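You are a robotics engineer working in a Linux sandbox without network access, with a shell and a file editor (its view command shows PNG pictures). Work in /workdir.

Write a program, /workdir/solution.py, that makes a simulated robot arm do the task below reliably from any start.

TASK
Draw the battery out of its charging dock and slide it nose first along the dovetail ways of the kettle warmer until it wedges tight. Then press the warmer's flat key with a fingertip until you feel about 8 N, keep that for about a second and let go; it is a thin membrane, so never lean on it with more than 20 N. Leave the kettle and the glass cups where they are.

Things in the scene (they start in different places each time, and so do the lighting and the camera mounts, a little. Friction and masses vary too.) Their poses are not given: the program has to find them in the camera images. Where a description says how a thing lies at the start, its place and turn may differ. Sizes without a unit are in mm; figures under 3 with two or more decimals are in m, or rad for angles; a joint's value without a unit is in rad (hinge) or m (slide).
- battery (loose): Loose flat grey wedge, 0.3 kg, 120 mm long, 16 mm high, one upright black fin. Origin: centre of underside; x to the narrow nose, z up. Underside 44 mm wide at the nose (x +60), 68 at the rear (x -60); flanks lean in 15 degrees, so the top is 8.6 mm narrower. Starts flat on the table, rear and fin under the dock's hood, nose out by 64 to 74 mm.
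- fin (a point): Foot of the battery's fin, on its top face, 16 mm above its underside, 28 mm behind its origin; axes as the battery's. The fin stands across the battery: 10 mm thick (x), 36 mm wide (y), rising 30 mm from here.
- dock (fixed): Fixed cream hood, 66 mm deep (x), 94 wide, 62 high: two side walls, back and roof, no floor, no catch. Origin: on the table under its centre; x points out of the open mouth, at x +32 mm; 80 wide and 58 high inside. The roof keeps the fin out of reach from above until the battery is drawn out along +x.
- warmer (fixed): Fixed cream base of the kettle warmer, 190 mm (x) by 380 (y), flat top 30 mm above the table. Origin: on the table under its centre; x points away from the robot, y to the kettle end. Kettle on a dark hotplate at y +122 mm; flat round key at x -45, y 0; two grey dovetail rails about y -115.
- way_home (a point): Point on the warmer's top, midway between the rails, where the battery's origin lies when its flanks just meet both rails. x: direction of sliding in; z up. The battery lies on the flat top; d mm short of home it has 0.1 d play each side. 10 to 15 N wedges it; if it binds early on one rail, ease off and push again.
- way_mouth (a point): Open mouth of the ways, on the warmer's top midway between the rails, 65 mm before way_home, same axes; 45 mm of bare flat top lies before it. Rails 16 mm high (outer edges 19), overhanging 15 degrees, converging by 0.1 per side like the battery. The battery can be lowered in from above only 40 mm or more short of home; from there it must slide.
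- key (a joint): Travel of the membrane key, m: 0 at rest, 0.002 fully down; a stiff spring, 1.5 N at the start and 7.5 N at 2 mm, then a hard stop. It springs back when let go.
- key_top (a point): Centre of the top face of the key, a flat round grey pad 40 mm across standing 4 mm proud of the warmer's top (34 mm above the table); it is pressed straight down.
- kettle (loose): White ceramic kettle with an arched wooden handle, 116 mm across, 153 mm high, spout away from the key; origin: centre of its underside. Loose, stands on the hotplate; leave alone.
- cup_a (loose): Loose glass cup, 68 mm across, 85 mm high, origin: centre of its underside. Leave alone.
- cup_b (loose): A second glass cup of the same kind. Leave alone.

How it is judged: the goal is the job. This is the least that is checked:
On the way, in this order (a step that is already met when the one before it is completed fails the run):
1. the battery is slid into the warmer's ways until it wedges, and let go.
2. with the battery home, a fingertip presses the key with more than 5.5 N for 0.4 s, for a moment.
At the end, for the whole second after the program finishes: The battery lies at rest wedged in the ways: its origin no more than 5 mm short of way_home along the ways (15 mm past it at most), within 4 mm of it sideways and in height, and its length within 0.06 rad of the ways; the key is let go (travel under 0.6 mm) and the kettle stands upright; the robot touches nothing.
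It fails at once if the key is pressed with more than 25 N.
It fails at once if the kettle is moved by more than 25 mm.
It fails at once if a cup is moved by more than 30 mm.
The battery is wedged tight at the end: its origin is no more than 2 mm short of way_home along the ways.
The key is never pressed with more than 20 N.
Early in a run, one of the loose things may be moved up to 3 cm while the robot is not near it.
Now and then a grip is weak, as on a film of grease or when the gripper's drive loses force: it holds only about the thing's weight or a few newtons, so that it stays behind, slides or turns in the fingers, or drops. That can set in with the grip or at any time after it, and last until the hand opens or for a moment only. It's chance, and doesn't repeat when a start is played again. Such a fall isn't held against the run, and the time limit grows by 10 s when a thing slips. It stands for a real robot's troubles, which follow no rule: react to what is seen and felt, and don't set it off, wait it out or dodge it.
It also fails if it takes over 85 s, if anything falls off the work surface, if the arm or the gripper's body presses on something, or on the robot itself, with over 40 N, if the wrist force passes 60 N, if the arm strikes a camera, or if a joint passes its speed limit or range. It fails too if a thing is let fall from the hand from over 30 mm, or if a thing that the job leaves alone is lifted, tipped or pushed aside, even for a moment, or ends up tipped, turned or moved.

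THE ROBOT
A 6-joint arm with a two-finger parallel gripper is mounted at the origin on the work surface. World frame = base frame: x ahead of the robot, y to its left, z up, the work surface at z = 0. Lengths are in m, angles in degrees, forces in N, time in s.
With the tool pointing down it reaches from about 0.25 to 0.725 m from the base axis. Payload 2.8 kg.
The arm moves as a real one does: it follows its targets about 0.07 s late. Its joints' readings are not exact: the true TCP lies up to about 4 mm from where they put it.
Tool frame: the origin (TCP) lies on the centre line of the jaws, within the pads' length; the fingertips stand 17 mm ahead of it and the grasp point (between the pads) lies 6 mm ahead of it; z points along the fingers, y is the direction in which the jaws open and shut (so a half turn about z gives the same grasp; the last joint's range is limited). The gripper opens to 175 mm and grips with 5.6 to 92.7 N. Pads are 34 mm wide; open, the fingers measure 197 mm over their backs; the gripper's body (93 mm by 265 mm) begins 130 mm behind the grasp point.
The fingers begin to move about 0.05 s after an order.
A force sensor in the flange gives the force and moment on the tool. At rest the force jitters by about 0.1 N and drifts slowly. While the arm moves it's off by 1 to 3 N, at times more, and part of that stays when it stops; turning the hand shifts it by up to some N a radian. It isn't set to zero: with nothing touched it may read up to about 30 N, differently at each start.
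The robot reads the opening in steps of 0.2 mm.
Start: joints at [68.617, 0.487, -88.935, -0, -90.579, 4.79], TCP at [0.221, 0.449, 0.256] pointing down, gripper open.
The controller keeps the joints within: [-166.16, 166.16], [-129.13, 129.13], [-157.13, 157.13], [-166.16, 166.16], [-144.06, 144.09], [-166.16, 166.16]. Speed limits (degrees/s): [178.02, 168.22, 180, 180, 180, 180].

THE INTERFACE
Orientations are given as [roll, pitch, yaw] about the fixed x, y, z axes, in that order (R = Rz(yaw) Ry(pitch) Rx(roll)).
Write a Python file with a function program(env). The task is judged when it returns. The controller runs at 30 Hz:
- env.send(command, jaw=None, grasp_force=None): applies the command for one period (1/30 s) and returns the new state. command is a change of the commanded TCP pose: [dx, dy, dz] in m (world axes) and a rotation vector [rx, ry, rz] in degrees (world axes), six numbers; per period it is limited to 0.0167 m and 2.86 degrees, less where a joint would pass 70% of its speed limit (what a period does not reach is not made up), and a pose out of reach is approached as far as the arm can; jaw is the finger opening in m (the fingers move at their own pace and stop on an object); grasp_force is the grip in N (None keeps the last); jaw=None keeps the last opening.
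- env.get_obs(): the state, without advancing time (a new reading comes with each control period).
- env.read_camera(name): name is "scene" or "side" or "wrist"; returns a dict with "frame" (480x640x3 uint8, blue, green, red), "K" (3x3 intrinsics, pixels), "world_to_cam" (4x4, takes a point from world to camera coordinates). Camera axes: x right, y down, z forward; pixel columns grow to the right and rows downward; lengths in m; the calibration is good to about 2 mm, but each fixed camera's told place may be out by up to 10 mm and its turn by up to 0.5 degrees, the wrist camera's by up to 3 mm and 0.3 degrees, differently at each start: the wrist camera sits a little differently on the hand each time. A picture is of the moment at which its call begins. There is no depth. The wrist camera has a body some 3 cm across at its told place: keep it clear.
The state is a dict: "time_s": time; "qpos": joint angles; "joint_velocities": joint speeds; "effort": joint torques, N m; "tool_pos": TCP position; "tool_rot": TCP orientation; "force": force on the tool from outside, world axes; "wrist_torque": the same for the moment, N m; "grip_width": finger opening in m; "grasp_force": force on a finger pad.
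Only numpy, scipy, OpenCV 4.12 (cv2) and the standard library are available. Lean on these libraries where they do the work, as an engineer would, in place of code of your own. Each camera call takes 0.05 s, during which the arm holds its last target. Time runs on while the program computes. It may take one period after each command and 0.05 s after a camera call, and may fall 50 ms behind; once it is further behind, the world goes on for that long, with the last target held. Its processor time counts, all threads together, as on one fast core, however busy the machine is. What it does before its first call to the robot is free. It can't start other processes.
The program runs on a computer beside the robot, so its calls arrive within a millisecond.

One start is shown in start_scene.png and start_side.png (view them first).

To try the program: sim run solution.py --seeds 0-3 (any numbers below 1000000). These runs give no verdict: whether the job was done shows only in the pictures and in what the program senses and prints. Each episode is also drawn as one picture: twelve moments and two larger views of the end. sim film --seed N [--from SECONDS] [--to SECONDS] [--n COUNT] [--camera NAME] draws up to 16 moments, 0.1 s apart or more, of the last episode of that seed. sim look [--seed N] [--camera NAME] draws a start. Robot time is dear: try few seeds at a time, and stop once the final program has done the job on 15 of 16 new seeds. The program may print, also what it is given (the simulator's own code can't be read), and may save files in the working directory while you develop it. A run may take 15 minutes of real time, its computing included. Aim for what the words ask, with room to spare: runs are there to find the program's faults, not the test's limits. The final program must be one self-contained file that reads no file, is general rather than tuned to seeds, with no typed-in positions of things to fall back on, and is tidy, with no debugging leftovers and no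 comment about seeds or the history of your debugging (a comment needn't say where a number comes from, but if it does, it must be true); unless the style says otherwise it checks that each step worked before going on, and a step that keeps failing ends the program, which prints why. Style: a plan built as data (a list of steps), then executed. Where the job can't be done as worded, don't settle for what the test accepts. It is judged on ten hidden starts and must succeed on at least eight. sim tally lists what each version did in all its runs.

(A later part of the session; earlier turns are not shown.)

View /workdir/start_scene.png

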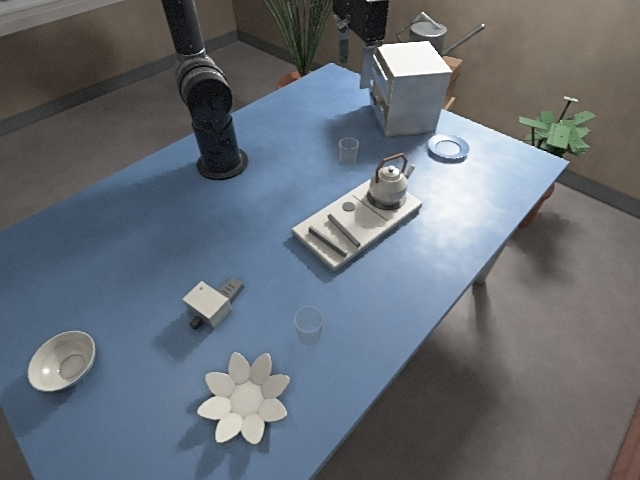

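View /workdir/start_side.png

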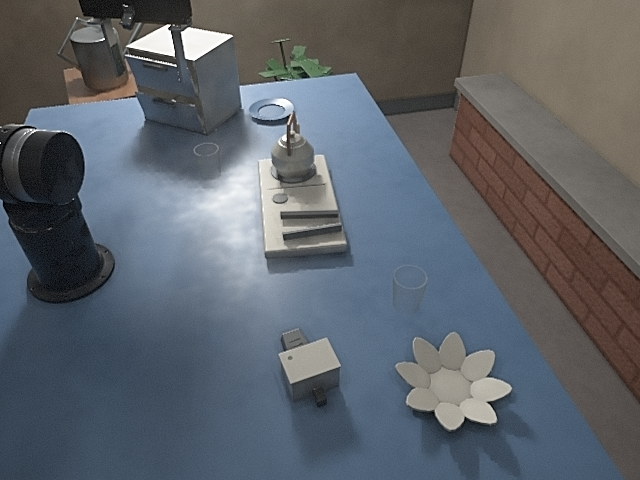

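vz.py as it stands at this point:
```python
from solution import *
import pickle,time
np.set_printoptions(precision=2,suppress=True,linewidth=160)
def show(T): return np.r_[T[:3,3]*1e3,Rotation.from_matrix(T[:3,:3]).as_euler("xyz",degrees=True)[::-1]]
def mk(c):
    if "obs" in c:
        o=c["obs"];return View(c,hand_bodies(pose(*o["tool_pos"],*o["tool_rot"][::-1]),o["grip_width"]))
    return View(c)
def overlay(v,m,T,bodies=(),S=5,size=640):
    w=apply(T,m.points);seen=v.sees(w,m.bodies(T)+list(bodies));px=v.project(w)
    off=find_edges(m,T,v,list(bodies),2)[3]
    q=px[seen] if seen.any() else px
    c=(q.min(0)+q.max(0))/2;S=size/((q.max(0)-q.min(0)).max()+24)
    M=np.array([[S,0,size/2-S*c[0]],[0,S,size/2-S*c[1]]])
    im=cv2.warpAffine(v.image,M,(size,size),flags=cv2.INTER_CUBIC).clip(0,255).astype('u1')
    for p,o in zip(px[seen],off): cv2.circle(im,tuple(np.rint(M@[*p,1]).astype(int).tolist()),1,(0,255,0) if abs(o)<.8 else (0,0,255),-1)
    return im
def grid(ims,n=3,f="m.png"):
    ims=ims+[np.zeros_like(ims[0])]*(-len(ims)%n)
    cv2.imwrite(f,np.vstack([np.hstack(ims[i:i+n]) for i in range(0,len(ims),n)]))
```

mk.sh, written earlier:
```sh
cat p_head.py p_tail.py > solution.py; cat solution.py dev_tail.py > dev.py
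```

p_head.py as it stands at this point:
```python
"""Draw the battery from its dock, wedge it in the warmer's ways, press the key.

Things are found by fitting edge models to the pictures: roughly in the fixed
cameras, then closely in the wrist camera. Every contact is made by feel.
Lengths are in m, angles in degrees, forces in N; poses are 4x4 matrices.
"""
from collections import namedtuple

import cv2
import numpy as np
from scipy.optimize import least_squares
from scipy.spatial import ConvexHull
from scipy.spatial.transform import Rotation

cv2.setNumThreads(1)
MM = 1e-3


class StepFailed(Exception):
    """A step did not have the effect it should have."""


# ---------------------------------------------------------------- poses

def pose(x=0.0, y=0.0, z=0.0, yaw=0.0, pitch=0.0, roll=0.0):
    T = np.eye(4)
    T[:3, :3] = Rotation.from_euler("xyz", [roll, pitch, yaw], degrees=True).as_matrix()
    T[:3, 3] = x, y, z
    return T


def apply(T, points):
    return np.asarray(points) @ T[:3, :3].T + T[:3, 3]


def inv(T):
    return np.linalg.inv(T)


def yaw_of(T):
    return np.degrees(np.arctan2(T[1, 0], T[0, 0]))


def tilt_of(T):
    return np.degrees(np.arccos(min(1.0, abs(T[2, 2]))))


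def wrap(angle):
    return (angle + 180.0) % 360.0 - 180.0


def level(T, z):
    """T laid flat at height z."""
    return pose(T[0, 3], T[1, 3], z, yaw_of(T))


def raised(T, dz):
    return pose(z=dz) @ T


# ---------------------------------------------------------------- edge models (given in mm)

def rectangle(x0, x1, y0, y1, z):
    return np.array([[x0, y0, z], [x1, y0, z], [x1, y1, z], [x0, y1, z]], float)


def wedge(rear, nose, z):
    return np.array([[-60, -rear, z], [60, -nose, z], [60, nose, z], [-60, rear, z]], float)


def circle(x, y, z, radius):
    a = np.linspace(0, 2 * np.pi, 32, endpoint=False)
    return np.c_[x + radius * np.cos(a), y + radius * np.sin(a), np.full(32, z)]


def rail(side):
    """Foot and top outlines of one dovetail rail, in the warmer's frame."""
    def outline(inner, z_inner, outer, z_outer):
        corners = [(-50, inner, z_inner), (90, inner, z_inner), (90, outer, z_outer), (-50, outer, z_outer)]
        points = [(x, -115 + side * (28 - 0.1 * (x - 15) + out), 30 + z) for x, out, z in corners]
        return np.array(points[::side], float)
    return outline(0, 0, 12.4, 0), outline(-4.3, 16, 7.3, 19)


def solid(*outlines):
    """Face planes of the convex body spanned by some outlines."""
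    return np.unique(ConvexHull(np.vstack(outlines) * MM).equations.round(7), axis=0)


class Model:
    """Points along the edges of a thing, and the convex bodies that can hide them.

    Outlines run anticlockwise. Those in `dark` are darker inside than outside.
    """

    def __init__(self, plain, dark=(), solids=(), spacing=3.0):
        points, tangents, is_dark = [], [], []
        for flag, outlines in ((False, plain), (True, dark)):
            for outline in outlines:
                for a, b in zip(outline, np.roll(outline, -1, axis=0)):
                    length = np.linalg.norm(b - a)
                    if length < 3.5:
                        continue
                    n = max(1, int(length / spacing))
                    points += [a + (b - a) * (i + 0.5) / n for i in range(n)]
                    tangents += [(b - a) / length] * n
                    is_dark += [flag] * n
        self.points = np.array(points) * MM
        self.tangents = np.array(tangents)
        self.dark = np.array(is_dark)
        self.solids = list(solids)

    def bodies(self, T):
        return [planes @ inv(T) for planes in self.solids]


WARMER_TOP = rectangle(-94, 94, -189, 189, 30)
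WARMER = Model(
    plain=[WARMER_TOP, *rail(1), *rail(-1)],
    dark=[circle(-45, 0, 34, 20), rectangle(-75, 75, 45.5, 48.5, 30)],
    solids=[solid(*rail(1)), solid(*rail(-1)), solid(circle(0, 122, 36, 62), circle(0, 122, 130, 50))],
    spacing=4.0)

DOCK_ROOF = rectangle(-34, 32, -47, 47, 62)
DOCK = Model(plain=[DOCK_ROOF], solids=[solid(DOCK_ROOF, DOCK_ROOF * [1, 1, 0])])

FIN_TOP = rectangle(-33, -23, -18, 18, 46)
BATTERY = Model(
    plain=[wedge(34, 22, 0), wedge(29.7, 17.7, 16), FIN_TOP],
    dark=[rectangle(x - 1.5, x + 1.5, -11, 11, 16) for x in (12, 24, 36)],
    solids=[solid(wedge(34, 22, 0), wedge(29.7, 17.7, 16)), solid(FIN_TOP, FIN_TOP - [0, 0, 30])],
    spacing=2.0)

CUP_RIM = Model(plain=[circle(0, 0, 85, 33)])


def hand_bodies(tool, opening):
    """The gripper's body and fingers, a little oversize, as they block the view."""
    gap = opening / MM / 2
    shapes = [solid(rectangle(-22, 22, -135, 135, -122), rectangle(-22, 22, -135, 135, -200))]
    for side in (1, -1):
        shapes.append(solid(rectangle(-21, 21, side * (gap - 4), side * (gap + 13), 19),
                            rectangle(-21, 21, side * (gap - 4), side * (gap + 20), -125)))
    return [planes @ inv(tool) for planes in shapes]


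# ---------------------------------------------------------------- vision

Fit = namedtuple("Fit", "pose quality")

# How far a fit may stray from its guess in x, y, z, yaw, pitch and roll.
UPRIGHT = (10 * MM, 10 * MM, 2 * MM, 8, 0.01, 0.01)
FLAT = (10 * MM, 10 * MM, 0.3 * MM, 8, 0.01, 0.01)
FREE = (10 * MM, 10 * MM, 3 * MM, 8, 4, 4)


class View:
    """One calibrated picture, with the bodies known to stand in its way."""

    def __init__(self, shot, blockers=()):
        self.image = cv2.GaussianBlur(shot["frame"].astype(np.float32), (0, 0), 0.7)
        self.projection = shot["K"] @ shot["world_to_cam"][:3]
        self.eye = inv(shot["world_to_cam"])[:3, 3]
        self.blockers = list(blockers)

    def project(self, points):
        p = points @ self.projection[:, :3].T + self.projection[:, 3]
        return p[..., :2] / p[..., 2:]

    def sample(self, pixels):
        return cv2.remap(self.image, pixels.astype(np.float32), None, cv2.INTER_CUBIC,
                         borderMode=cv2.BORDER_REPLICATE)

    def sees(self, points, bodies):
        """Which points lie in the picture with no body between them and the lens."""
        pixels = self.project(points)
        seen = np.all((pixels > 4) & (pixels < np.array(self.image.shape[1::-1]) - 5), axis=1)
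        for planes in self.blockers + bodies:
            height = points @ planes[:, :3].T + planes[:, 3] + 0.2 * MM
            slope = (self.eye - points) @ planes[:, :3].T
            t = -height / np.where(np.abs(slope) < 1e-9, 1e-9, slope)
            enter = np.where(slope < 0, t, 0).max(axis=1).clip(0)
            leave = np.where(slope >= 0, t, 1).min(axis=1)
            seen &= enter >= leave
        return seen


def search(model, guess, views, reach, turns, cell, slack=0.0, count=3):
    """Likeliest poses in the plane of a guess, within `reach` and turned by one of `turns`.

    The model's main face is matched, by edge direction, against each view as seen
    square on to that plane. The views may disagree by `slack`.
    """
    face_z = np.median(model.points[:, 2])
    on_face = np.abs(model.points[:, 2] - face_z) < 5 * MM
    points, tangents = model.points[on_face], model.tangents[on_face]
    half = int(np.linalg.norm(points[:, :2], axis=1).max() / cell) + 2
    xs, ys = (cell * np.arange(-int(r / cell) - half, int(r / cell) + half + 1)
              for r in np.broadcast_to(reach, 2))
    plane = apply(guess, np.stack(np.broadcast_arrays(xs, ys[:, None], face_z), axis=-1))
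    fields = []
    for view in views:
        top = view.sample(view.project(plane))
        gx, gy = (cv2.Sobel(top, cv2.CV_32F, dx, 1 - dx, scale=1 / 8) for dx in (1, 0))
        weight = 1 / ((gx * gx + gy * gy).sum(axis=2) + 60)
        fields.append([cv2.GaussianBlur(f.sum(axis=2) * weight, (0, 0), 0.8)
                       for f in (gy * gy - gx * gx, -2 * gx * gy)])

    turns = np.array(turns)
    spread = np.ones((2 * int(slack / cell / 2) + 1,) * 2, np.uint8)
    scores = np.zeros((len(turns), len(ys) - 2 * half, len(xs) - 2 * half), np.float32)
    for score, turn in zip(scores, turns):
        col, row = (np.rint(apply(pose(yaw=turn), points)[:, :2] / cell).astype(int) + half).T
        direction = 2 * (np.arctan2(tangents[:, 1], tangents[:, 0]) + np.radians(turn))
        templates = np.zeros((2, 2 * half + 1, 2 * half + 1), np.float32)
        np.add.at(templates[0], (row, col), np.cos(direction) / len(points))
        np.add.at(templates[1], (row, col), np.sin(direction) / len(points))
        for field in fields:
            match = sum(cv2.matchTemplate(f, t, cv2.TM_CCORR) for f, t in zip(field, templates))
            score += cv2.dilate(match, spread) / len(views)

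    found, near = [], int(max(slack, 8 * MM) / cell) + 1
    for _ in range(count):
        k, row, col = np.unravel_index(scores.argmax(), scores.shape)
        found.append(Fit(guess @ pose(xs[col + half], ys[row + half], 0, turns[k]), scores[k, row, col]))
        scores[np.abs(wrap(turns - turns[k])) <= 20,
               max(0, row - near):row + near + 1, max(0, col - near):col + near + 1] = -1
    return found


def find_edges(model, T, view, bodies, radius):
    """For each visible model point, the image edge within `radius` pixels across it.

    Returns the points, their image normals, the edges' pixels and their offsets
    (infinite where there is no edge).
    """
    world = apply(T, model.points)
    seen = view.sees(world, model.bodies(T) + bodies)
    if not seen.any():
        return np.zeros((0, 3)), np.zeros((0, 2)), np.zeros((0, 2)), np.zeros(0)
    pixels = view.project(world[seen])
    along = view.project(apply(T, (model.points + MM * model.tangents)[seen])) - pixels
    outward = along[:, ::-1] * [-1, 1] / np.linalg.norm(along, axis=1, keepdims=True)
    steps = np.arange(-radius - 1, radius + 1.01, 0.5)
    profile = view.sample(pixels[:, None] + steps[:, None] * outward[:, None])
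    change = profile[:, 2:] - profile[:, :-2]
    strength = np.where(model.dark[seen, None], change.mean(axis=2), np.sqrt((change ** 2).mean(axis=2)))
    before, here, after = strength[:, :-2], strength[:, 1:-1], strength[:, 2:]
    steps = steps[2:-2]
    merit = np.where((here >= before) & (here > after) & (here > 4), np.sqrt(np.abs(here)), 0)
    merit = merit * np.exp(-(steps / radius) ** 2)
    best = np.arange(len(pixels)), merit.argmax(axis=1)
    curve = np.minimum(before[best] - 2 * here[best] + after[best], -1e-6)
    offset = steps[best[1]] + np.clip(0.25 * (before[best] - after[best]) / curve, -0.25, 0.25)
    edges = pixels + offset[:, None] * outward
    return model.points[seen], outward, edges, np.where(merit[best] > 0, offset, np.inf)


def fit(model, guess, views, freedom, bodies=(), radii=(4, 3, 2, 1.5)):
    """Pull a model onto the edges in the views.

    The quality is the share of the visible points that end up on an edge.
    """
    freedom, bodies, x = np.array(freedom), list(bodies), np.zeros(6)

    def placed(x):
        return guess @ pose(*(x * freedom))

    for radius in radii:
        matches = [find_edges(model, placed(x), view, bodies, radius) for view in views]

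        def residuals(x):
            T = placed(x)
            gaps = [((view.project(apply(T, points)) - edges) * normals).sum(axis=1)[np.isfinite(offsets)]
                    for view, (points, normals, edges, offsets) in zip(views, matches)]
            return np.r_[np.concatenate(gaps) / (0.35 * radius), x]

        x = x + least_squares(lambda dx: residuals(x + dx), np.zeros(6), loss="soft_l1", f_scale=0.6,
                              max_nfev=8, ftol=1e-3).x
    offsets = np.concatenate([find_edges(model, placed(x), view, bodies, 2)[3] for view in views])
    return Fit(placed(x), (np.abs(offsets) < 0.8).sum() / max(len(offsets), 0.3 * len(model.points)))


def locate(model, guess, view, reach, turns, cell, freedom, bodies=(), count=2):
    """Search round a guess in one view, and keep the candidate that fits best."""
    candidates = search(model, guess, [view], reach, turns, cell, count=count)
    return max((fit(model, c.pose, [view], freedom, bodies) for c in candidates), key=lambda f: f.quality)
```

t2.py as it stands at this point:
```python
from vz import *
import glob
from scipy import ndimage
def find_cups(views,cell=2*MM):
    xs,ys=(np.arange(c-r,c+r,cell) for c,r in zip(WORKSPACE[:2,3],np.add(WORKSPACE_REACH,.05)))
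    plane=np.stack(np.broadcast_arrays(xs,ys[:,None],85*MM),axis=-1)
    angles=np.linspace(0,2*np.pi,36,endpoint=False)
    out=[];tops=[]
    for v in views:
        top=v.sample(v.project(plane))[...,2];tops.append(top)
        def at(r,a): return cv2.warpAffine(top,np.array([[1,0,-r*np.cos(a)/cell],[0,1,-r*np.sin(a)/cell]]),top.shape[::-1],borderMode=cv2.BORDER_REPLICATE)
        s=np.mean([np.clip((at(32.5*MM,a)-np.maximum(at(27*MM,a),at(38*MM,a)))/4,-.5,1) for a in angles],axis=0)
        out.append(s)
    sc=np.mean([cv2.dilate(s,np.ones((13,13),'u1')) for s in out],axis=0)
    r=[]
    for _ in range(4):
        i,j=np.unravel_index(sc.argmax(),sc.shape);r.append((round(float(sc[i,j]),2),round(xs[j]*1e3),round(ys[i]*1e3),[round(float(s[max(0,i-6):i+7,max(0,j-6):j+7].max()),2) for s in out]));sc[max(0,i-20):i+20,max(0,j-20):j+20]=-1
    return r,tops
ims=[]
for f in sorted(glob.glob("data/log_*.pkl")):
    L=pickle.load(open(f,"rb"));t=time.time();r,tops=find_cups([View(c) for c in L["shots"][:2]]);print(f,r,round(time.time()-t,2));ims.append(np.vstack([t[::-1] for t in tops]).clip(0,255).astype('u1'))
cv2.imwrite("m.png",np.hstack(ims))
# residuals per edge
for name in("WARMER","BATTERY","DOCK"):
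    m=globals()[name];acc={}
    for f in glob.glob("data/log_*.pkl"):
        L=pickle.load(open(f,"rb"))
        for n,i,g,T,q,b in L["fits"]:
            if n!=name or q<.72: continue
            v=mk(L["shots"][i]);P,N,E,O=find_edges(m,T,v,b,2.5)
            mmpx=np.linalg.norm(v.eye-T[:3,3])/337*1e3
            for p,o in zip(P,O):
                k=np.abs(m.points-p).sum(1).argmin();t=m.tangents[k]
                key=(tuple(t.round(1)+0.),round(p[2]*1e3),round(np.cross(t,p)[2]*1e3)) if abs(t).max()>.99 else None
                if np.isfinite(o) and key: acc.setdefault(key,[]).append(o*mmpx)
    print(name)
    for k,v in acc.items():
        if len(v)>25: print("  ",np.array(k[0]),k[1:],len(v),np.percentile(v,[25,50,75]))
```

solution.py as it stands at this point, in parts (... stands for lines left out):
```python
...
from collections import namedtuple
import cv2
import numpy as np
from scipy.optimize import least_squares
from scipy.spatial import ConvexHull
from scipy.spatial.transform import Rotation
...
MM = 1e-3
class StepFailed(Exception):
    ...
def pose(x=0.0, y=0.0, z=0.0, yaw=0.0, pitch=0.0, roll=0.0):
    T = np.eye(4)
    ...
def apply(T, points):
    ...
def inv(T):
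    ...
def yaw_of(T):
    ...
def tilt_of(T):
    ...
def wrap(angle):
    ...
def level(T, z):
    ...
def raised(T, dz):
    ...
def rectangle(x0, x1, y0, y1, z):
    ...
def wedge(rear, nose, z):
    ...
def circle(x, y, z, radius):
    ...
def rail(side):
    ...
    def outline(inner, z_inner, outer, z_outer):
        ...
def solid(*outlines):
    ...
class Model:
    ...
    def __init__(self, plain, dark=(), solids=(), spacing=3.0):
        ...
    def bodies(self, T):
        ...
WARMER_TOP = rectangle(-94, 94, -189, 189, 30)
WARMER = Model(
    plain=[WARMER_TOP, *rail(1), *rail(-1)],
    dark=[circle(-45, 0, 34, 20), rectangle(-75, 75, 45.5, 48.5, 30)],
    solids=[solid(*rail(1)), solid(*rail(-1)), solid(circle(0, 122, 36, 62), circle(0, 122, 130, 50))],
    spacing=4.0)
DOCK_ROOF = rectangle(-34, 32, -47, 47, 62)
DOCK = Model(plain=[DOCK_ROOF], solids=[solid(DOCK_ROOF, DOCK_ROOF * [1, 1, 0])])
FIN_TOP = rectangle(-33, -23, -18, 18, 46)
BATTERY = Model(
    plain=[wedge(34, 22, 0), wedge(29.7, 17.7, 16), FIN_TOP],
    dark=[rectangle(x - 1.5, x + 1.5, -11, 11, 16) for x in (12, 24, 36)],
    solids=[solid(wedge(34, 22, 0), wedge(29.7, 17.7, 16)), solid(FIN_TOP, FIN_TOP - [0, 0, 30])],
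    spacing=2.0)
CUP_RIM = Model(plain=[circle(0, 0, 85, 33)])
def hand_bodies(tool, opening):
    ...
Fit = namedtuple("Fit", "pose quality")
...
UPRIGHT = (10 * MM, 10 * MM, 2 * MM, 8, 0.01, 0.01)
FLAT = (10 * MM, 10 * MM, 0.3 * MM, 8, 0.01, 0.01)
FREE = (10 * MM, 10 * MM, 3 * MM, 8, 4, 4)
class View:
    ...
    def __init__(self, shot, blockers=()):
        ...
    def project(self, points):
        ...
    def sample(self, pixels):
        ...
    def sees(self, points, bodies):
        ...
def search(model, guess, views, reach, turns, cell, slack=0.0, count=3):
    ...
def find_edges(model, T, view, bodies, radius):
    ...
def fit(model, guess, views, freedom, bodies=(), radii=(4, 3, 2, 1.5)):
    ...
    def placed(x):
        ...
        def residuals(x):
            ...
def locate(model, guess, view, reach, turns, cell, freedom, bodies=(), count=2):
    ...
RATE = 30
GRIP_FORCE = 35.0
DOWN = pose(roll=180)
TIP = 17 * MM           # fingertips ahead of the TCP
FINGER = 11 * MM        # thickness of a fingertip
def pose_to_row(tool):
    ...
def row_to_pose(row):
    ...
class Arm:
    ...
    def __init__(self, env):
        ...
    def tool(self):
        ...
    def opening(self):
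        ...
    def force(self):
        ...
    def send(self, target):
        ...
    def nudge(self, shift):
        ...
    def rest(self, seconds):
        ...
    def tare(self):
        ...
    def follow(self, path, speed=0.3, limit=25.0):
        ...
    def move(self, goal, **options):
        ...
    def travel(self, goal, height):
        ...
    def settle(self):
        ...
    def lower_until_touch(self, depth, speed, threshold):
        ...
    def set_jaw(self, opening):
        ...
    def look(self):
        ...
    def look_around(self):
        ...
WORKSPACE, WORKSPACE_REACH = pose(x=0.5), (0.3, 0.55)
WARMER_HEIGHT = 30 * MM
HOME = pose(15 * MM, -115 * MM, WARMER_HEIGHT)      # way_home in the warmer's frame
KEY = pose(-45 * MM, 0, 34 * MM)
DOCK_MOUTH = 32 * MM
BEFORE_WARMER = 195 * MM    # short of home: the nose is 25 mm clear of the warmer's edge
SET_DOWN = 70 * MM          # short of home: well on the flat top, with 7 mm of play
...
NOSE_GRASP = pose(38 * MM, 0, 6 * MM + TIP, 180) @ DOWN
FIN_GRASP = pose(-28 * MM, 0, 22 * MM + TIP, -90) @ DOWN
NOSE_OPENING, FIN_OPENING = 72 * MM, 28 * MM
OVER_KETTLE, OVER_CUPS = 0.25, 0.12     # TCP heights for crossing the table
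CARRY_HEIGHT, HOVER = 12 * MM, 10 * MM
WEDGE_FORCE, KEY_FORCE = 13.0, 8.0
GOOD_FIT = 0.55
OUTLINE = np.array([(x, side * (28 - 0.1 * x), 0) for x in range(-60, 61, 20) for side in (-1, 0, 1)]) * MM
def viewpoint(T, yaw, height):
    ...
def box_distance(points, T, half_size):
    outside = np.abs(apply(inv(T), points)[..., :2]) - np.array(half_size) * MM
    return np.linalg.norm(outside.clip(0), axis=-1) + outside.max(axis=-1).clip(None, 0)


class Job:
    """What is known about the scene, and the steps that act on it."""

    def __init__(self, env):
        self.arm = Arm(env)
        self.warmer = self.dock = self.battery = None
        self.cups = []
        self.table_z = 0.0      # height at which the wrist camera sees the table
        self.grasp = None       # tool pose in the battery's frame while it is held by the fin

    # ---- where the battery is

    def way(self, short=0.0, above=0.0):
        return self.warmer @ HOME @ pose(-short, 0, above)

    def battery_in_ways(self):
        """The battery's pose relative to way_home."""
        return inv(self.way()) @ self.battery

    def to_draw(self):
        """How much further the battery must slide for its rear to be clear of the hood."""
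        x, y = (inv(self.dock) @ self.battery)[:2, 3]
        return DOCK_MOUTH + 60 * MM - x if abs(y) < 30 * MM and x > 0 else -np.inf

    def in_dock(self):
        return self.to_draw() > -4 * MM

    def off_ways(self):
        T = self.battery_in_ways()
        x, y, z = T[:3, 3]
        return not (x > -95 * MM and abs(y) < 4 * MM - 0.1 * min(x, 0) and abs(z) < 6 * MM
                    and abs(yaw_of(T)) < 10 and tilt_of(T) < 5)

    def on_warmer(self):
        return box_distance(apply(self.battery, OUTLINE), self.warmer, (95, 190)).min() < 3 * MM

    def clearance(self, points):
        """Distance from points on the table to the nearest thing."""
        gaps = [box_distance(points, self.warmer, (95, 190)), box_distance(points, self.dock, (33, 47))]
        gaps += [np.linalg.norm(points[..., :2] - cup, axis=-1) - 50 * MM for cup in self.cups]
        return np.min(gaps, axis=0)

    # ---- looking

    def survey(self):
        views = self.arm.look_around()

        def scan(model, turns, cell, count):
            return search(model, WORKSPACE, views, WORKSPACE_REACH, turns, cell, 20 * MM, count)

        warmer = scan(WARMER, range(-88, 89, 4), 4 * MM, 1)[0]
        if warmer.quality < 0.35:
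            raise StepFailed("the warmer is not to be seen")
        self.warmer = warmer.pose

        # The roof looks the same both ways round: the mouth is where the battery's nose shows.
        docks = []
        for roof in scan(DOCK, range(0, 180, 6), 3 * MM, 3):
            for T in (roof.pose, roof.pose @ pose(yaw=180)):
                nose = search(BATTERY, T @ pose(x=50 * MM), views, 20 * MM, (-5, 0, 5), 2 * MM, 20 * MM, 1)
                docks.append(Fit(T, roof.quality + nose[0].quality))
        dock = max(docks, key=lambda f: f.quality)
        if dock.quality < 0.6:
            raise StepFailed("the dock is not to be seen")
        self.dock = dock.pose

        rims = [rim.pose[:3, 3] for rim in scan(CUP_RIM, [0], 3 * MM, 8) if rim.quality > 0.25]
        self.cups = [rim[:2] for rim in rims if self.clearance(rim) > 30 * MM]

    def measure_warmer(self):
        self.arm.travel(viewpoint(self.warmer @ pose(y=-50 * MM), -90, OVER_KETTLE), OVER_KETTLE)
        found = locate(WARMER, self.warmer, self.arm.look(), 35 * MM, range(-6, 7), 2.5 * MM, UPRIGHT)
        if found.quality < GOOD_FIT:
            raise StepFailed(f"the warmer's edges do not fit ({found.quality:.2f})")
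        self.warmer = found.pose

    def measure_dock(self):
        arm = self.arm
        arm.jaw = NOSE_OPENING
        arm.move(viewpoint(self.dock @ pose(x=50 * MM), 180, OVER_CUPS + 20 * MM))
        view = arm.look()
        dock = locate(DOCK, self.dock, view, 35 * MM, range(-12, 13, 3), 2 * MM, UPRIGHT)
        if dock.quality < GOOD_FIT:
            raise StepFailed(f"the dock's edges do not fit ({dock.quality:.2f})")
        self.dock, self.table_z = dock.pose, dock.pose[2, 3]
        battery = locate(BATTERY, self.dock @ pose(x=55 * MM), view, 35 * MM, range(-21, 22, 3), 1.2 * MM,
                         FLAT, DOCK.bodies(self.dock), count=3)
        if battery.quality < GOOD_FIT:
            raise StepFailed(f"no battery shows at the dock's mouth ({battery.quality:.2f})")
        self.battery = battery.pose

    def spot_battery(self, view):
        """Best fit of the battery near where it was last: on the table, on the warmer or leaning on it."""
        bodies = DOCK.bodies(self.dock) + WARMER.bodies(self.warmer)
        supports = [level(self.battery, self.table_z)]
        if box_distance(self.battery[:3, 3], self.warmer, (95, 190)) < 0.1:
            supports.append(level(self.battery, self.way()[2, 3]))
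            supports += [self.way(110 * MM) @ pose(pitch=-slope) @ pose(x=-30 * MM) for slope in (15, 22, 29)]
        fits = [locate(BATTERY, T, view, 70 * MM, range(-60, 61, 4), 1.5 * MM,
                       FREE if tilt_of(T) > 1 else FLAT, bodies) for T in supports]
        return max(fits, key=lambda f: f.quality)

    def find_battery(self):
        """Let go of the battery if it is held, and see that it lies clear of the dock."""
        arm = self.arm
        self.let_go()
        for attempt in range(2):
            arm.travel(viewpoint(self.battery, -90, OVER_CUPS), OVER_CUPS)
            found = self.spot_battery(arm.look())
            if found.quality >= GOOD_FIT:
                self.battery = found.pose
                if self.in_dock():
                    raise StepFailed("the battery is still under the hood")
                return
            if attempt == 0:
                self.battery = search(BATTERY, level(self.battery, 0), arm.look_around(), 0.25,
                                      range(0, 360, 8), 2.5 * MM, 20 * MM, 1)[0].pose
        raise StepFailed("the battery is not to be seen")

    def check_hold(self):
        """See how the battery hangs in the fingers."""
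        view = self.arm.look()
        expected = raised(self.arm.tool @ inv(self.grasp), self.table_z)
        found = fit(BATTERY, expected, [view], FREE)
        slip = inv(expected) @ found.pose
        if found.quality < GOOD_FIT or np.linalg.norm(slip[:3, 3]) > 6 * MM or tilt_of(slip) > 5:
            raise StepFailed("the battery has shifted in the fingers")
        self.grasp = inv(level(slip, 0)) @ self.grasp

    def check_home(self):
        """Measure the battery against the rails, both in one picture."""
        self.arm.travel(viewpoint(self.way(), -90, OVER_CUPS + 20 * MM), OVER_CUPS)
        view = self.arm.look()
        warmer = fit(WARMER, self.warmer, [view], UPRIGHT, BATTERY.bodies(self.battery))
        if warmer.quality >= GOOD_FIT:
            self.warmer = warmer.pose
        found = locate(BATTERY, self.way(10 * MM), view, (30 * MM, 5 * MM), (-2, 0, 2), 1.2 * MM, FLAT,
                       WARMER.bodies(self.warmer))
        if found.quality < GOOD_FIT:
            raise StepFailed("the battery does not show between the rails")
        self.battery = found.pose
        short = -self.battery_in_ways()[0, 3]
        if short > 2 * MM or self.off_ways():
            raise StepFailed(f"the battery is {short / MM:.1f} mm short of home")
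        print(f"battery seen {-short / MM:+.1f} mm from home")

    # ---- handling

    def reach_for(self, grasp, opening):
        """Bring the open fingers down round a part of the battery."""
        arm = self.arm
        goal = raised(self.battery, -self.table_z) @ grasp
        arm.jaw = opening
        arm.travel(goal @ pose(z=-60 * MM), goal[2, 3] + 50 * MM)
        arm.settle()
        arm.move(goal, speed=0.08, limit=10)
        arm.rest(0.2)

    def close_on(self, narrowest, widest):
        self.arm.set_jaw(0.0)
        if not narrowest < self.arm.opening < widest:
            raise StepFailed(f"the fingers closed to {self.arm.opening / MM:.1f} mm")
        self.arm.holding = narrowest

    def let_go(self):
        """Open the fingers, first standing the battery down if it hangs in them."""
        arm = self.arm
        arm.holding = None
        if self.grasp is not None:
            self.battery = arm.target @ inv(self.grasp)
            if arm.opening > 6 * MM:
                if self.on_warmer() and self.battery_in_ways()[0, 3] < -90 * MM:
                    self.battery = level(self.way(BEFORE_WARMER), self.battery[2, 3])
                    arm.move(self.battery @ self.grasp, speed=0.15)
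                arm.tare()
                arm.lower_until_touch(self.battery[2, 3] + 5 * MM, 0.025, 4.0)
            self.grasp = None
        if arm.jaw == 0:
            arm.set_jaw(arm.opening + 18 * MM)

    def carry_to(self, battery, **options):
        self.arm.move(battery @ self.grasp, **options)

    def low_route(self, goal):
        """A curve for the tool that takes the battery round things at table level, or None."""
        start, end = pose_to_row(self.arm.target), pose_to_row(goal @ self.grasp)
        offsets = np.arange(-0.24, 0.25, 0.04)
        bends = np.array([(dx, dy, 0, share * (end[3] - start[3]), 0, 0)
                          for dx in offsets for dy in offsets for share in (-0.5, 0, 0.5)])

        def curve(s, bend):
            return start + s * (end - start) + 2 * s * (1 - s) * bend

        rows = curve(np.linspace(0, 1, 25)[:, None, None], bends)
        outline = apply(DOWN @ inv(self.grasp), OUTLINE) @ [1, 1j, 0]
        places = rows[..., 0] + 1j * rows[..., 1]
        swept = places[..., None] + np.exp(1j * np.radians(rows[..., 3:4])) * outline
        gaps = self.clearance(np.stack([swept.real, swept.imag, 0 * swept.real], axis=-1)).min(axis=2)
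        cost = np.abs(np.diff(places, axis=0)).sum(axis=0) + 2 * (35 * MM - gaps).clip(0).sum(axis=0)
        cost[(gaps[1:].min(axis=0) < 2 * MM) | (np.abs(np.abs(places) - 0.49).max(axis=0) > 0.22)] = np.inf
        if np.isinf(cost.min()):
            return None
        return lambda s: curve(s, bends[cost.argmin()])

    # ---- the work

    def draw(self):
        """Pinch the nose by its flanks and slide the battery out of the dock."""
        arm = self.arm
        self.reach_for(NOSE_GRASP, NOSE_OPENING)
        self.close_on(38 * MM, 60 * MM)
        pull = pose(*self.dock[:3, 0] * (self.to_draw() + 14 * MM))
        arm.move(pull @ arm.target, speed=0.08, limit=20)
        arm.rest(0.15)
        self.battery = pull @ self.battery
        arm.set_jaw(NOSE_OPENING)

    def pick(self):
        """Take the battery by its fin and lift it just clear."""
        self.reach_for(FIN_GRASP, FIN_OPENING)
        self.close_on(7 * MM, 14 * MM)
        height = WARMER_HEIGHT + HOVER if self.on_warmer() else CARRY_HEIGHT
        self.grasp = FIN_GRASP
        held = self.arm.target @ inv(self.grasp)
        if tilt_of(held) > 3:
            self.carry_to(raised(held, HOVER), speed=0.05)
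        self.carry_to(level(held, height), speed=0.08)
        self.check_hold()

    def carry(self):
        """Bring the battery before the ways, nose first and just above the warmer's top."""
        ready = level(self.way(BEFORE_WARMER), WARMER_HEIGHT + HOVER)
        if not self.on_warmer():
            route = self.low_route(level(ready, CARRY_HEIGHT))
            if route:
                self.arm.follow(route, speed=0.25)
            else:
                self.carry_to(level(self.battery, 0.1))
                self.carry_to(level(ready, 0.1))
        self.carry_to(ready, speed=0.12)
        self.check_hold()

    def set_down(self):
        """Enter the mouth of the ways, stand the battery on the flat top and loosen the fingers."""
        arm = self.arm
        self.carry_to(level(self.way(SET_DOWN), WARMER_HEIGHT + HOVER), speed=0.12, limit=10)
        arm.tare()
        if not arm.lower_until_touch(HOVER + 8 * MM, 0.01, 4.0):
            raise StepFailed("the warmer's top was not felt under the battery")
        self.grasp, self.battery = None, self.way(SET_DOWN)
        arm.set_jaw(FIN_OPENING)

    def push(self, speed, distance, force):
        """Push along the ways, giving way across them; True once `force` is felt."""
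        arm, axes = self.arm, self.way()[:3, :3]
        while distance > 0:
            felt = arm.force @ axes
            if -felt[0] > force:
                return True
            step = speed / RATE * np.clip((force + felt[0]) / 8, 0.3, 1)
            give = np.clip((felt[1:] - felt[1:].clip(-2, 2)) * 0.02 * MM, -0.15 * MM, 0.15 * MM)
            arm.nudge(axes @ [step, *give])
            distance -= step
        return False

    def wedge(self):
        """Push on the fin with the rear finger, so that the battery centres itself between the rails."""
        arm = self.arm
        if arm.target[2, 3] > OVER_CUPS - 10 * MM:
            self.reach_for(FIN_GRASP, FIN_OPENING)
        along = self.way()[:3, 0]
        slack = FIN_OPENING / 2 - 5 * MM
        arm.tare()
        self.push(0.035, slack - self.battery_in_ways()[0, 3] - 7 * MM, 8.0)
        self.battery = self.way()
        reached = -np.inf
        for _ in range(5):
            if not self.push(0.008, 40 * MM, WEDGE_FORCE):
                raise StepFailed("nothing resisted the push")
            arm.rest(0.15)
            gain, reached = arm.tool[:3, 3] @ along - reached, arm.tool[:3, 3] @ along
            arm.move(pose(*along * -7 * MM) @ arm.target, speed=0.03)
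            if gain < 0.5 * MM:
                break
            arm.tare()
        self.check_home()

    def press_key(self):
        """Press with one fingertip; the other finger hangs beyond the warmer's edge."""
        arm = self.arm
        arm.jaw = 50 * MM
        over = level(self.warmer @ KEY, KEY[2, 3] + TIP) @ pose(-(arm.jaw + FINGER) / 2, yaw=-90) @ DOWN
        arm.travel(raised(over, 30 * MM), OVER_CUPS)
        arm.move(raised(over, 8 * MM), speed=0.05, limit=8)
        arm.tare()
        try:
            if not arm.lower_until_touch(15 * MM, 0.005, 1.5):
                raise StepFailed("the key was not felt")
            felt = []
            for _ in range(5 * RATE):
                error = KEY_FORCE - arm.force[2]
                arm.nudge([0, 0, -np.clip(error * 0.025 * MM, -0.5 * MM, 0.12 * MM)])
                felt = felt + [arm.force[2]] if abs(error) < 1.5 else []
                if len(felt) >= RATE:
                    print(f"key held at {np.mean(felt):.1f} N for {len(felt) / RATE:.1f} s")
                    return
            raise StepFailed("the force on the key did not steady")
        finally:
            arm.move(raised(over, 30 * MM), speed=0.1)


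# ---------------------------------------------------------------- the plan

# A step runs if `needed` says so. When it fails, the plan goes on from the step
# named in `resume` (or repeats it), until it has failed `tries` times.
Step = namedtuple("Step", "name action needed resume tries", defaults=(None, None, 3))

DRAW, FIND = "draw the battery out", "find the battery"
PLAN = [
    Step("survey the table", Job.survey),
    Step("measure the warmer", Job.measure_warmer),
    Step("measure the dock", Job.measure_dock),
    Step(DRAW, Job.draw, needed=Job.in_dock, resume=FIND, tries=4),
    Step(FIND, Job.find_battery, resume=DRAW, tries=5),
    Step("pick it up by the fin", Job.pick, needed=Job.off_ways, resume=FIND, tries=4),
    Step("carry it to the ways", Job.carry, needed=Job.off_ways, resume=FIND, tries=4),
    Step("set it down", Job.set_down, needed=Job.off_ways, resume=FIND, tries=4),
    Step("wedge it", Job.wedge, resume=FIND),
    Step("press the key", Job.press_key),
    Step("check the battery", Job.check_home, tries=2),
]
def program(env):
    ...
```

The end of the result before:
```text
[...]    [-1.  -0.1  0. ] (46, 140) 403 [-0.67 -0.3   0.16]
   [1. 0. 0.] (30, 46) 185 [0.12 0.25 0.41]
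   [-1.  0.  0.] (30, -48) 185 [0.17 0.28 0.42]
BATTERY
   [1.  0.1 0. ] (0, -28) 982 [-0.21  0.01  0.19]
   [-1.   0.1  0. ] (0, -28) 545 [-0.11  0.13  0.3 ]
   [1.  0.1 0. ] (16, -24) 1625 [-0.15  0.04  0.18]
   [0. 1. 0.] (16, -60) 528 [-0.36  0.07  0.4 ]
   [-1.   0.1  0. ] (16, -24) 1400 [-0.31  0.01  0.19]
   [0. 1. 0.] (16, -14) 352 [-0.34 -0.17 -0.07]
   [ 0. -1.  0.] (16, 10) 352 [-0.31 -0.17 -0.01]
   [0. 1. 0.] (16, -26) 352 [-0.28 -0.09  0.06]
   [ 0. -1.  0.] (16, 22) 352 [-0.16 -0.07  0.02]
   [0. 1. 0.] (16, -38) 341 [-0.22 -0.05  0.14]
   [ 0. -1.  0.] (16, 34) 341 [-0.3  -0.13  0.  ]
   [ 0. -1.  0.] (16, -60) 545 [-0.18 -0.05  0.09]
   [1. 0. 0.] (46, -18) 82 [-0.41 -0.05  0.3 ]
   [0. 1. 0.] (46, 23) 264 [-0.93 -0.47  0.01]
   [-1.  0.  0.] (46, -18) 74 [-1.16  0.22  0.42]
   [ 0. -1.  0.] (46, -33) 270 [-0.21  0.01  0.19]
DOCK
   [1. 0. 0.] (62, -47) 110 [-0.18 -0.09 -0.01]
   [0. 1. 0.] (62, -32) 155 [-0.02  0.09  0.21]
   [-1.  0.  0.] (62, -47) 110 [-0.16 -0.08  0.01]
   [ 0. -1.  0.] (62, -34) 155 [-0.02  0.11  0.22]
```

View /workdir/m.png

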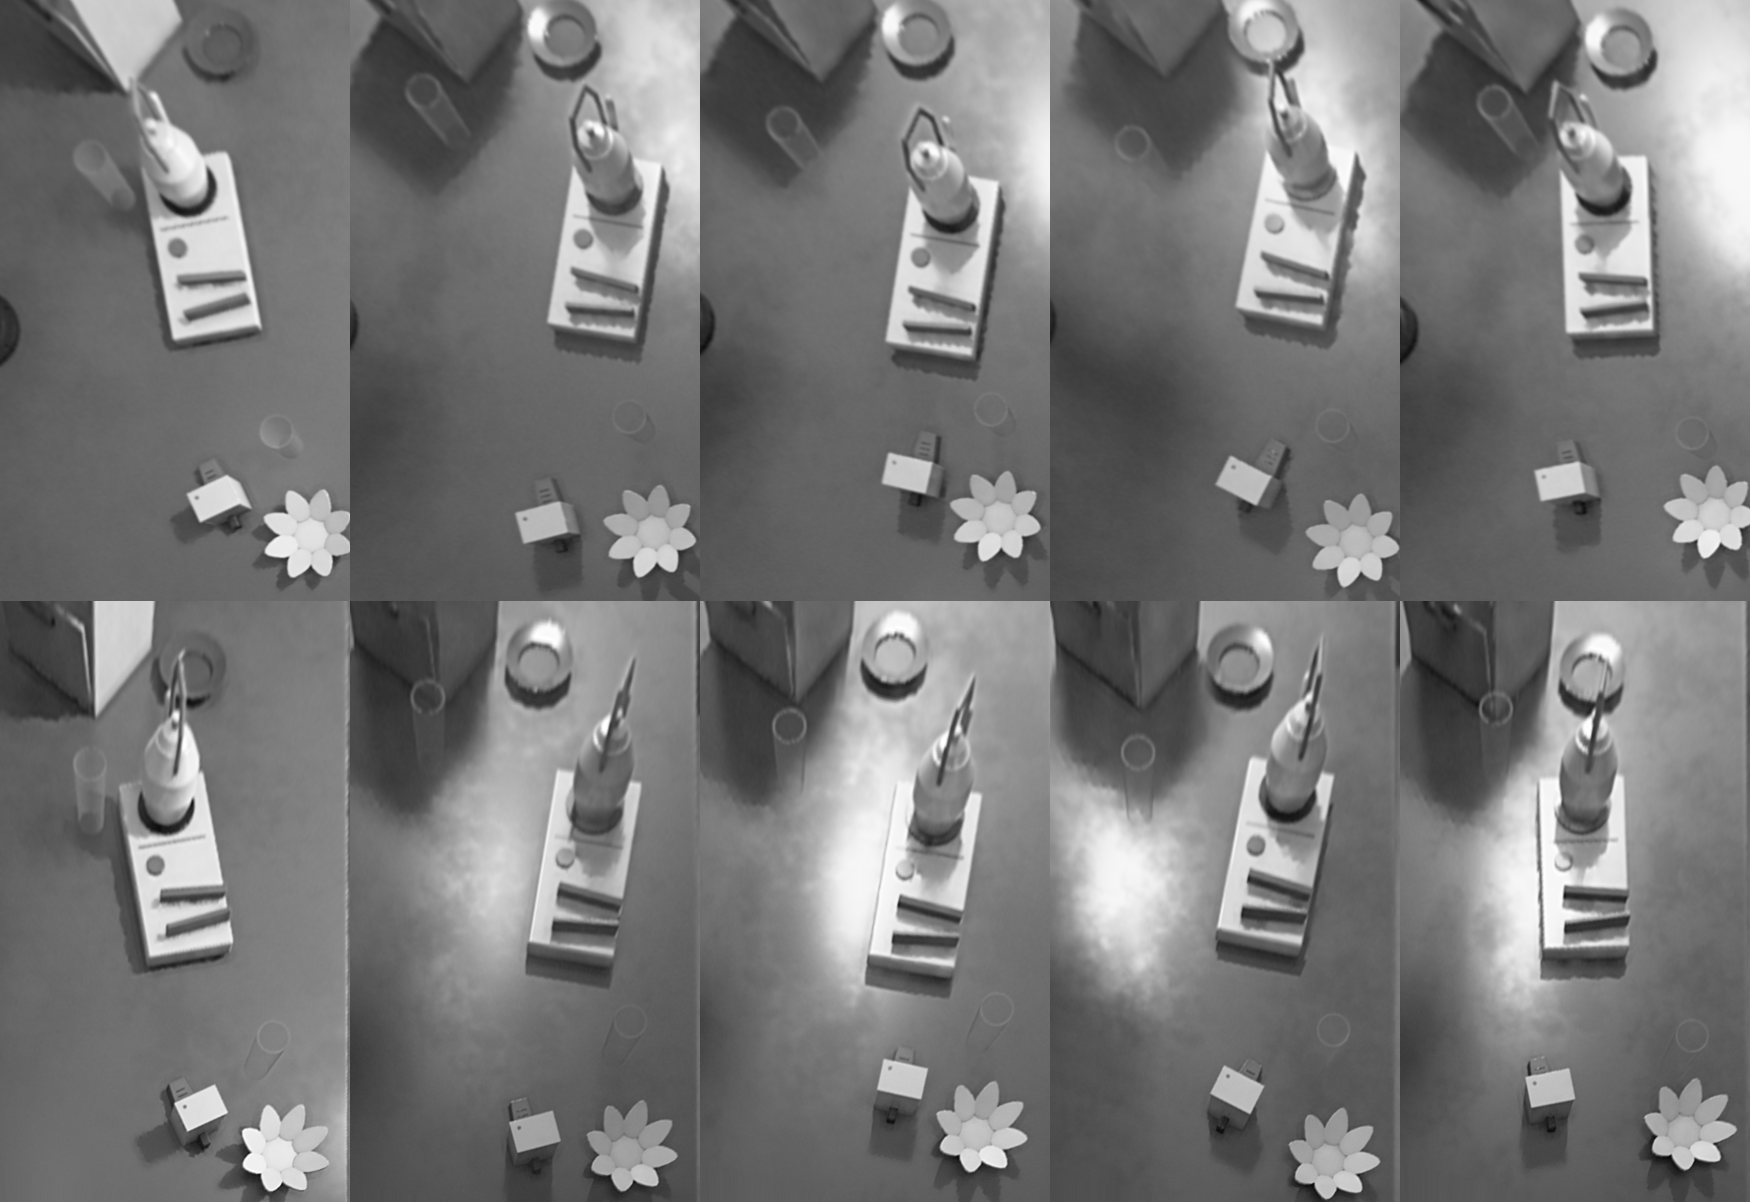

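```bash
cd /workdir; python3 - <<'E'
def rep(a,b):
    global s
    assert s.count(a)==1,a
    s=s.replace(a,b)
s=open('p_head.py').read()
rep("outline(0, 0, 12.4, 0), outline(-4.3, 16, 7.3, 19)","outline(0, 0, 11.6, 0), outline(-4.1, 16, 6.9, 19)")
rep('CUP_RIM = Model(plain=[circle(0, 0, 85, 33)])\n\n','')
rep("FLAT = (10 * MM, 10 * MM, 0.3 * MM, 8, 0.01, 0.01)","FLAT = (10 * MM, 10 * MM, 0.05 * MM, 8, 0.01, 0.01)")
rep("FREE = (10 * MM, 10 * MM, 3 * MM, 8, 4, 4)","FREE = (10 * MM, 10 * MM, 3 * MM, 8, 1.5, 1.5)")
rep('''            return np.r_[np.concatenate(gaps) / (0.35 * radius), x]

        x = x + least_squares(lambda dx: residuals(x + dx), np.zeros(6), loss="soft_l1", f_scale=0.6,
                              max_nfev=8, ftol=1e-3).x
''','''XX''')
a=s.index("def fit(");b=s.index("def locate(")
s=s[:a]+'''def fit(model, guess, view, freedom, bodies=()):
    """Pull a model onto the edges in a view; the quality is the share of its points that end on one."""
    freedom, bodies, x = np.array(freedom), list(bodies), np.zeros(6)

    def placed(x):
        return guess @ pose(*(x * freedom))

    for radius in (4, 3, 2, 1.5):
        points, normals, edges, offsets = find_edges(model, placed(x), view, bodies, radius)

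        def residuals(step):
            gaps = ((view.project(apply(placed(x + step), points)) - edges) * normals).sum(axis=1)
            gaps = gaps[np.isfinite(offsets)] / (0.2 * radius)
            softened = gaps / np.sqrt(1 + np.hypot(1, gaps))    # outliers count less; the prior stays firm
            return np.r_[softened, x + step]

        x = x + least_squares(residuals, np.zeros(6), max_nfev=8, ftol=1e-3).x
    offsets = find_edges(model, placed(x), view, bodies, 2)[3]
    return Fit(placed(x), (np.abs(offsets) < 0.8).sum() / max(len(offsets), 0.3 * len(model.points)))


'''+s[b:]
rep("fit(model, c.pose, [view], freedom","fit(model, c.pose, view, freedom")
s+='''

def find_cups(views, centre, reach, cell=2.5 * MM):
    """Places of the glass cups, whose rims show as thin bright rings."""
    xs, ys = (np.arange(c - r, c + r, cell) for c, r in zip(centre, reach))
    plane = np.stack(np.broadcast_arrays(xs, ys[:, None], 85 * MM), axis=-1)
    score = np.zeros(plane.shape[:2], np.float32)
    for view in views:
        red = view.sample(view.project(plane))[..., 2]
        ring = np.zeros_like(score)
        spokes = circle(0, 0, 0, MM / cell)[:, :2]
        for spoke in spokes:
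            inside, rim, outside = (cv2.warpAffine(red, np.c_[np.eye(2), -radius * spoke], red.shape[::-1],
                                                   borderMode=cv2.BORDER_REPLICATE) for radius in (27, 32.5, 38))
            ring += np.clip((rim - np.maximum(inside, outside)) / 4, -0.5, 1) / len(spokes)
        score += cv2.dilate(ring, np.ones((11, 11), np.uint8)) / len(views)
    count, _, _, centroids = cv2.connectedComponentsWithStats((score > 0.38).astype(np.uint8))
    return [np.array([xs[0], ys[0]]) + cell * centroids[i] for i in range(1, count)]
'''
open('p_head.py','w').write(s)

s=open('p_tail.py').read()
rep('''        rims = [rim.pose[:3, 3] for rim in scan(CUP_RIM, [0], 3 * MM, 8) if rim.quality > 0.25]
        self.cups = [rim[:2] for rim in rims if self.clearance(rim) > 30 * MM]
''','''        self.cups = find_cups(views, WORKSPACE[:2, 3], WORKSPACE_REACH)
''')
rep("        self.dock = dock.pose\n\n","        self.dock = dock.pose\n")
rep("expected, [view], FREE","expected, view, FREE")
rep("self.warmer, [view], UPRIGHT","self.warmer, view, UPRIGHT")
rep("> 6 * MM or tilt_of(slip) > 5","> 7 * MM or tilt_of(slip) > 5")
rep('''        pull = pose(*self.dock''','''        arm.move(raised(arm.target, 3 * MM))    # so that the hand cannot jam it against the table
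        pull = pose(*self.dock''')
rep('''        arm.rest(0.15)
        self.battery = pull''','''        arm.move(raised(arm.target, -2 * MM))
        self.battery = pull''')
rep("limit=20)","limit=25)")
rep("speed=0.08, limit=25)","speed=0.08)")
rep('''        arm.set_jaw(FIN_OPENING)

''','''        arm.set_jaw(FIN_OPENING)
        arm.nudge([0, 0, 1.5 * MM])

    def reach_behind_fin(self):
        x, y = self.battery_in_ways()[:2, 3]
        self.battery = self.way() @ pose(x, y)
        self.reach_for(FIN_GRASP, FIN_OPENING)

''')
rep('''        if arm.target[2, 3] > OVER_CUPS - 10 * MM:
            self.reach_for(FIN_GRASP, FIN_OPENING)
''','')
rep('''    def on_warmer(self):''','''    def hand_away(self):
        return np.linalg.norm((self.battery @ FIN_GRASP - self.arm.target)[:3, 3]) > 30 * MM

    def on_warmer(self):''')
rep('''    Step("wedge it"''','''    Step("reach behind the fin", Job.reach_behind_fin, needed=Job.hand_away, resume=FIND),
    Step("wedge it"''')
rep("if short > 2 * MM","if short > 1.5 * MM")
rep('''                felt = felt + [arm.force[2]] if abs(error) < 1.5 else []
''','''                held = abs(error) < (2.0 if felt else 0.7)
                felt = felt + [arm.force[2]] if held else []
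''')
open('p_tail.py','w').write(s)
E
sh mk.sh
cat > t3.py <<'E'
from vz import *
import glob
for f in sorted(glob.glob("data/log_*.pkl")):
    L=pickle.load(open(f,"rb"));print(f,np.array(find_cups([View(c) for c in L["shots"][:2]],WORKSPACE[:2,3],WORKSPACE_REACH)).ravel())
    W=None
    for n,i,g,T,q,b in L["fits"]:
        if q<.7 or i<5: continue
        v=mk(L["shots"][i])
        if n=="WARMER": W=fit(WARMER,g,v,UPRIGHT,b);continue
        if W is None:
            if L["shots"][i]["obs"]["grip_width"]<.014: r=fit(BATTERY,g,v,FREE);print("  hold",show(inv(g)@r.pose),round(r.quality,2))
        else: r=fit(BATTERY,level(g,W.pose[2,3]+.03),v,FLAT,b);print("  home",show(inv(W.pose@HOME)@r.pose),round(r.quality,2),round(W.quality,2))
E
python3 t3.py
cat > hook.py <<'E'

_st=dict(left=0,done=0)
def HOOK(s,c,jaw,gf):
    j=s.job
    if j.grasp is not None and _st["done"]<len(CASES):
        B=j.arm.target@inv(j.grasp); x,y,z=(inv(j.way())@B)[:3,3]
        cond,n,w=CASES[_st["done"]]
        if cond(x,y,z): _st.update(left=n,done=_st["done"]+1,w=w); print("   >> test release at",round(x,3),round(y,3),round(z,3))
    if _st["left"]>0: _st["left"]-=1; jaw=_st["w"]
    return c,jaw,gf
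E
(cat dev.py hook.py; echo 'CASES=[(lambda x,y,z: y>-0.15,15,0.03),(lambda x,y,z: x>-0.15 and abs(y)<.01 and z>0,15,0.03)]') > dropA.py
(cat dev.py hook.py; echo 'CASES=[(lambda x,y,z: abs(y)<.01 and z>0.005,8,0.012),(lambda x,y,z: x>-0.125 and abs(y)<.01 and z>0,12,0.0115)]') > dropB.py
sim run dropA.py --seeds 5; sim run dropB.py --seeds 6
```

```text
data/log_27058.pkl [ 0.7  -0.26  0.33  0.28]
  hold [0.59 0.26 2.67 0.58 3.84 0.87] 0.96
  hold [ 1.23  1.32  1.28 -1.   -1.06  2.9 ] 0.91
  home [-1.16  0.36 -0.02 -0.   -0.   -0.01] 0.69 0.77
  home [-1.16  0.54 -0.02  0.1  -0.   -0.01] 0.68 0.81
data/log_28700.pkl [ 0.71 -0.24  0.3   0.41]
  hold [-0.01  0.1  -1.83 -0.28 -1.04 -0.72] 0.8
  hold [-1.07  0.53  0.15  0.73  2.34 -1.13] 0.93
  home [-0.42  0.22  0.08 -0.04 -0.    0.  ] 0.94 0.86
  home [-0.34  0.39  0.08 -0.05 -0.    0.  ] 0.92 0.83
data/log_32473.pkl [ 0.74 -0.22  0.32  0.35]
  hold [-1.1   0.23  0.04 -0.13 -0.39  0.21] 0.98
  hold [-0.74  0.45  0.95  0.33  2.58 -0.5 ] 0.94
  home [-0.2   0.17  0.07 -0.08  0.    0.  ] 0.92 0.91
  home [-0.2   0.33  0.07 -0.01  0.    0.  ] 0.95 0.85
data/log_56375.pkl [ 0.71 -0.25  0.32  0.3 ]
  hold [-1.66  0.84  3.46  0.59  2.9   0.71] 0.95
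  home [-0.58 -0.01  0.07 -0.01 -0.    0.  ] 0.93 0.85
  home [-0.52  0.06  0.07 -0.    0.    0.  ] 0.96 0.86
data/log_9128.pkl [ 0.73 -0.27  0.34  0.39]
  hold [ 0.26  0.89 -2.11 -0.81 -0.94  1.11] 0.77
  hold [-0.81 -0.5   0.61  0.77  0.68 -1.23] 0.94
  home [-0.43  0.11  0.07  0.1  -0.    0.  ] 0.95 0.89
  home [-0.42  0.32  0.07  0.06 -0.    0.  ] 0.91 0.83
seed 5: ran (76.6 s, 1.72 s of it while the program computed)
  peaks (forces smoothed over 0.04 s; joint_speed as a share of its limit): {'wrist_N': 18.25, 'joint_speed': 0.53}
  printed:
      0.0 s  survey the table
      0.0 s  measure the warmer
      3.8 s  measure the dock
      7.0 s  draw the battery out
    'draw the battery out' failed: the battery slipped out of the fingers
     10.6 s  find the battery
    'find the battery' failed: the battery is still under the hood
     13.7 s  draw the battery out
     19.8 s  find the battery
     22.5 s  pick it up by the fin
    'pick it up by the fin' failed: the battery has shifted in the fingers
     25.8 s  find the battery
     28.8 s  pick it up by the fin
     32.0 s  carry it to the ways
       >> test release at -0.19 -0.146 -0.017
    'carry it to the ways' failed: the battery slipped out of the fingers
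     35.1 s  find the battery
     36.9 s  pick it up by the fin
     40.8 s  carry it to the ways
     43.1 s  set it down
       >> test release at -0.146 0.0 0.011
    'set it down' failed: the hand ran into something
     44.4 s  find the battery
     49.1 s  pick it up by the fin
     53.2 s  carry it to the ways
     54.7 s  set it down
     58.5 s  wedge it
    battery seen -0.3 mm from home
     67.3 s  press the key
    key held at 7.9 N for 1.0 s
     73.7 s  check the battery
    battery seen -0.3 mm from home
    done
    log 28875 W [596.66 213.68  -0.9   -4.42] D [ 449.77 -376.21    1.07   63.82] cups [[735.0, -261.0], [318.0, 289.0]]
       (2, 'WARMER') 0.93 [596.59 214.65  -1.09  -4.42  -0.     0.  ]
       (3, 'DOCK') 0.99 [ 449.77 -376.21    1.07   63.82    0.     -0.  ]
       (3, 'BATTERY') 0.9 [ 465.43 -339.24    1.07   64.65   -0.      0.  ]
       (4, 'BATTERY') 0.9 [ 471.71 -335.44    1.08   63.55   -0.      0.  ]
       (5, 'BATTERY') 0.92 [ 498.91 -282.63    1.07   62.71   -0.      0.  ]
       (6, 'BATTERY') 0.86 [ 498.7  -282.67    2.88   61.73   -5.22    1.25]
       (7, 'BATTERY') 0.87 [ 501.2  -278.27    1.08   63.31   -0.      0.  ]
       (8, 'BATTERY') 0.89 [ 500.05 -278.75   10.84   62.69   -0.97    1.1 ]
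       (9, 'BATTERY') 0.73 [401.38 -23.69   1.06  12.41  -0.     0.  ]
       (10, 'BATTERY') 0.97 [400.32 -26.33  14.08  12.37   0.29  -1.14]
       (11, 'BATTERY') 0.91 [409.97 114.63  43.43  -4.51  -0.93  -0.71]
       (12, 'BATTERY') 0.85 [489.56 108.1   28.22  -4.71 -29.1    0.15]
       (13, 'BATTERY') 0.89 [489.43 107.05  45.29  -5.06   0.2    0.19]
       (14, 'BATTERY') 0.92 [408.35 113.52  44.3   -4.25  -0.21  -1.23]
       (15, 'WARMER') 0.84 [596.69 213.72  -0.98  -4.45  -0.     0.  ]
       (15, 'BATTERY') 0.97 [602.42  97.95  29.06  -4.45  -0.     0.  ]
       (16, 'WARMER') 0.86 [596.66 213.68  -0.9   -4.42  -0.    -0.  ]
       (16, 'BATTERY') 0.99 [602.46  97.91  29.14  -4.37  -0.    -0.  ]
seed 5 drawn, picture: /workdir/pics/film_8_5.png
1 run
seed 6: ran (35.33 s, 0.63 s of it while the program computed)
  peaks (forces smoothed over 0.04 s; joint_speed as a share of its limit): {'wrist_N': 46.57, 'joint_speed': 0.48}
  printed:
      0.0 s  survey the table
      0.0 s  measure the warmer
      3.8 s  measure the dock
      7.0 s  draw the battery out
    'draw the battery out' failed: the battery slipped out of the fingers
     10.6 s  find the battery
    'find the battery' failed: the battery is still under the hood
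     13.8 s  draw the battery out
     20.1 s  find the battery
     22.8 s  pick it up by the fin
     26.1 s  carry it to the ways
       >> test release at -0.195 0.0 0.006
    'carry it to the ways' failed: the battery has shifted in the fingers
     31.9 s  find the battery
    'find the battery' failed: the hand ran into something
     33.6 s  find the battery
    'find the battery' failed: the hand ran into something
     33.7 s  find the battery
    'find the battery' failed: the hand ran into something
     34.0 s  find the battery
    'find the battery' failed: the hand ran into something
    giving up: 'find the battery' failed 5 times
    log 35320 W [569.23 192.34   2.14  -2.2 ] D [ 489.   -401.02    2.84  125.11] cups [[720.0, -221.0], [385.0, 332.0]]
       (2, 'WARMER') 0.9 [569.23 192.34   2.14  -2.2    0.     0.  ]
       (3, 'DOCK') 0.98 [ 489.   -401.02    2.84  125.11    0.     -0.  ]
       (3, 'BATTERY') 0.91 [ 466.85 -372.52    2.85  126.26   -0.     -0.  ]
       (4, 'BATTERY') 0.92 [ 468.73 -378.43    2.85  126.77   -0.      0.  ]
       (5, 'BATTERY') 0.92 [ 424.96 -317.48    2.86  126.99    0.      0.  ]
       (6, 'BATTERY') 0.89 [ 424.82 -318.61   14.76  126.84   -0.23    2.37]
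       (7, 'BATTERY') 0.24 [389.04  81.09  50.02  -2.48   4.15  -5.97]
seed 6 drawn, picture: /workdir/pics/film_9_6.png
1 run
```

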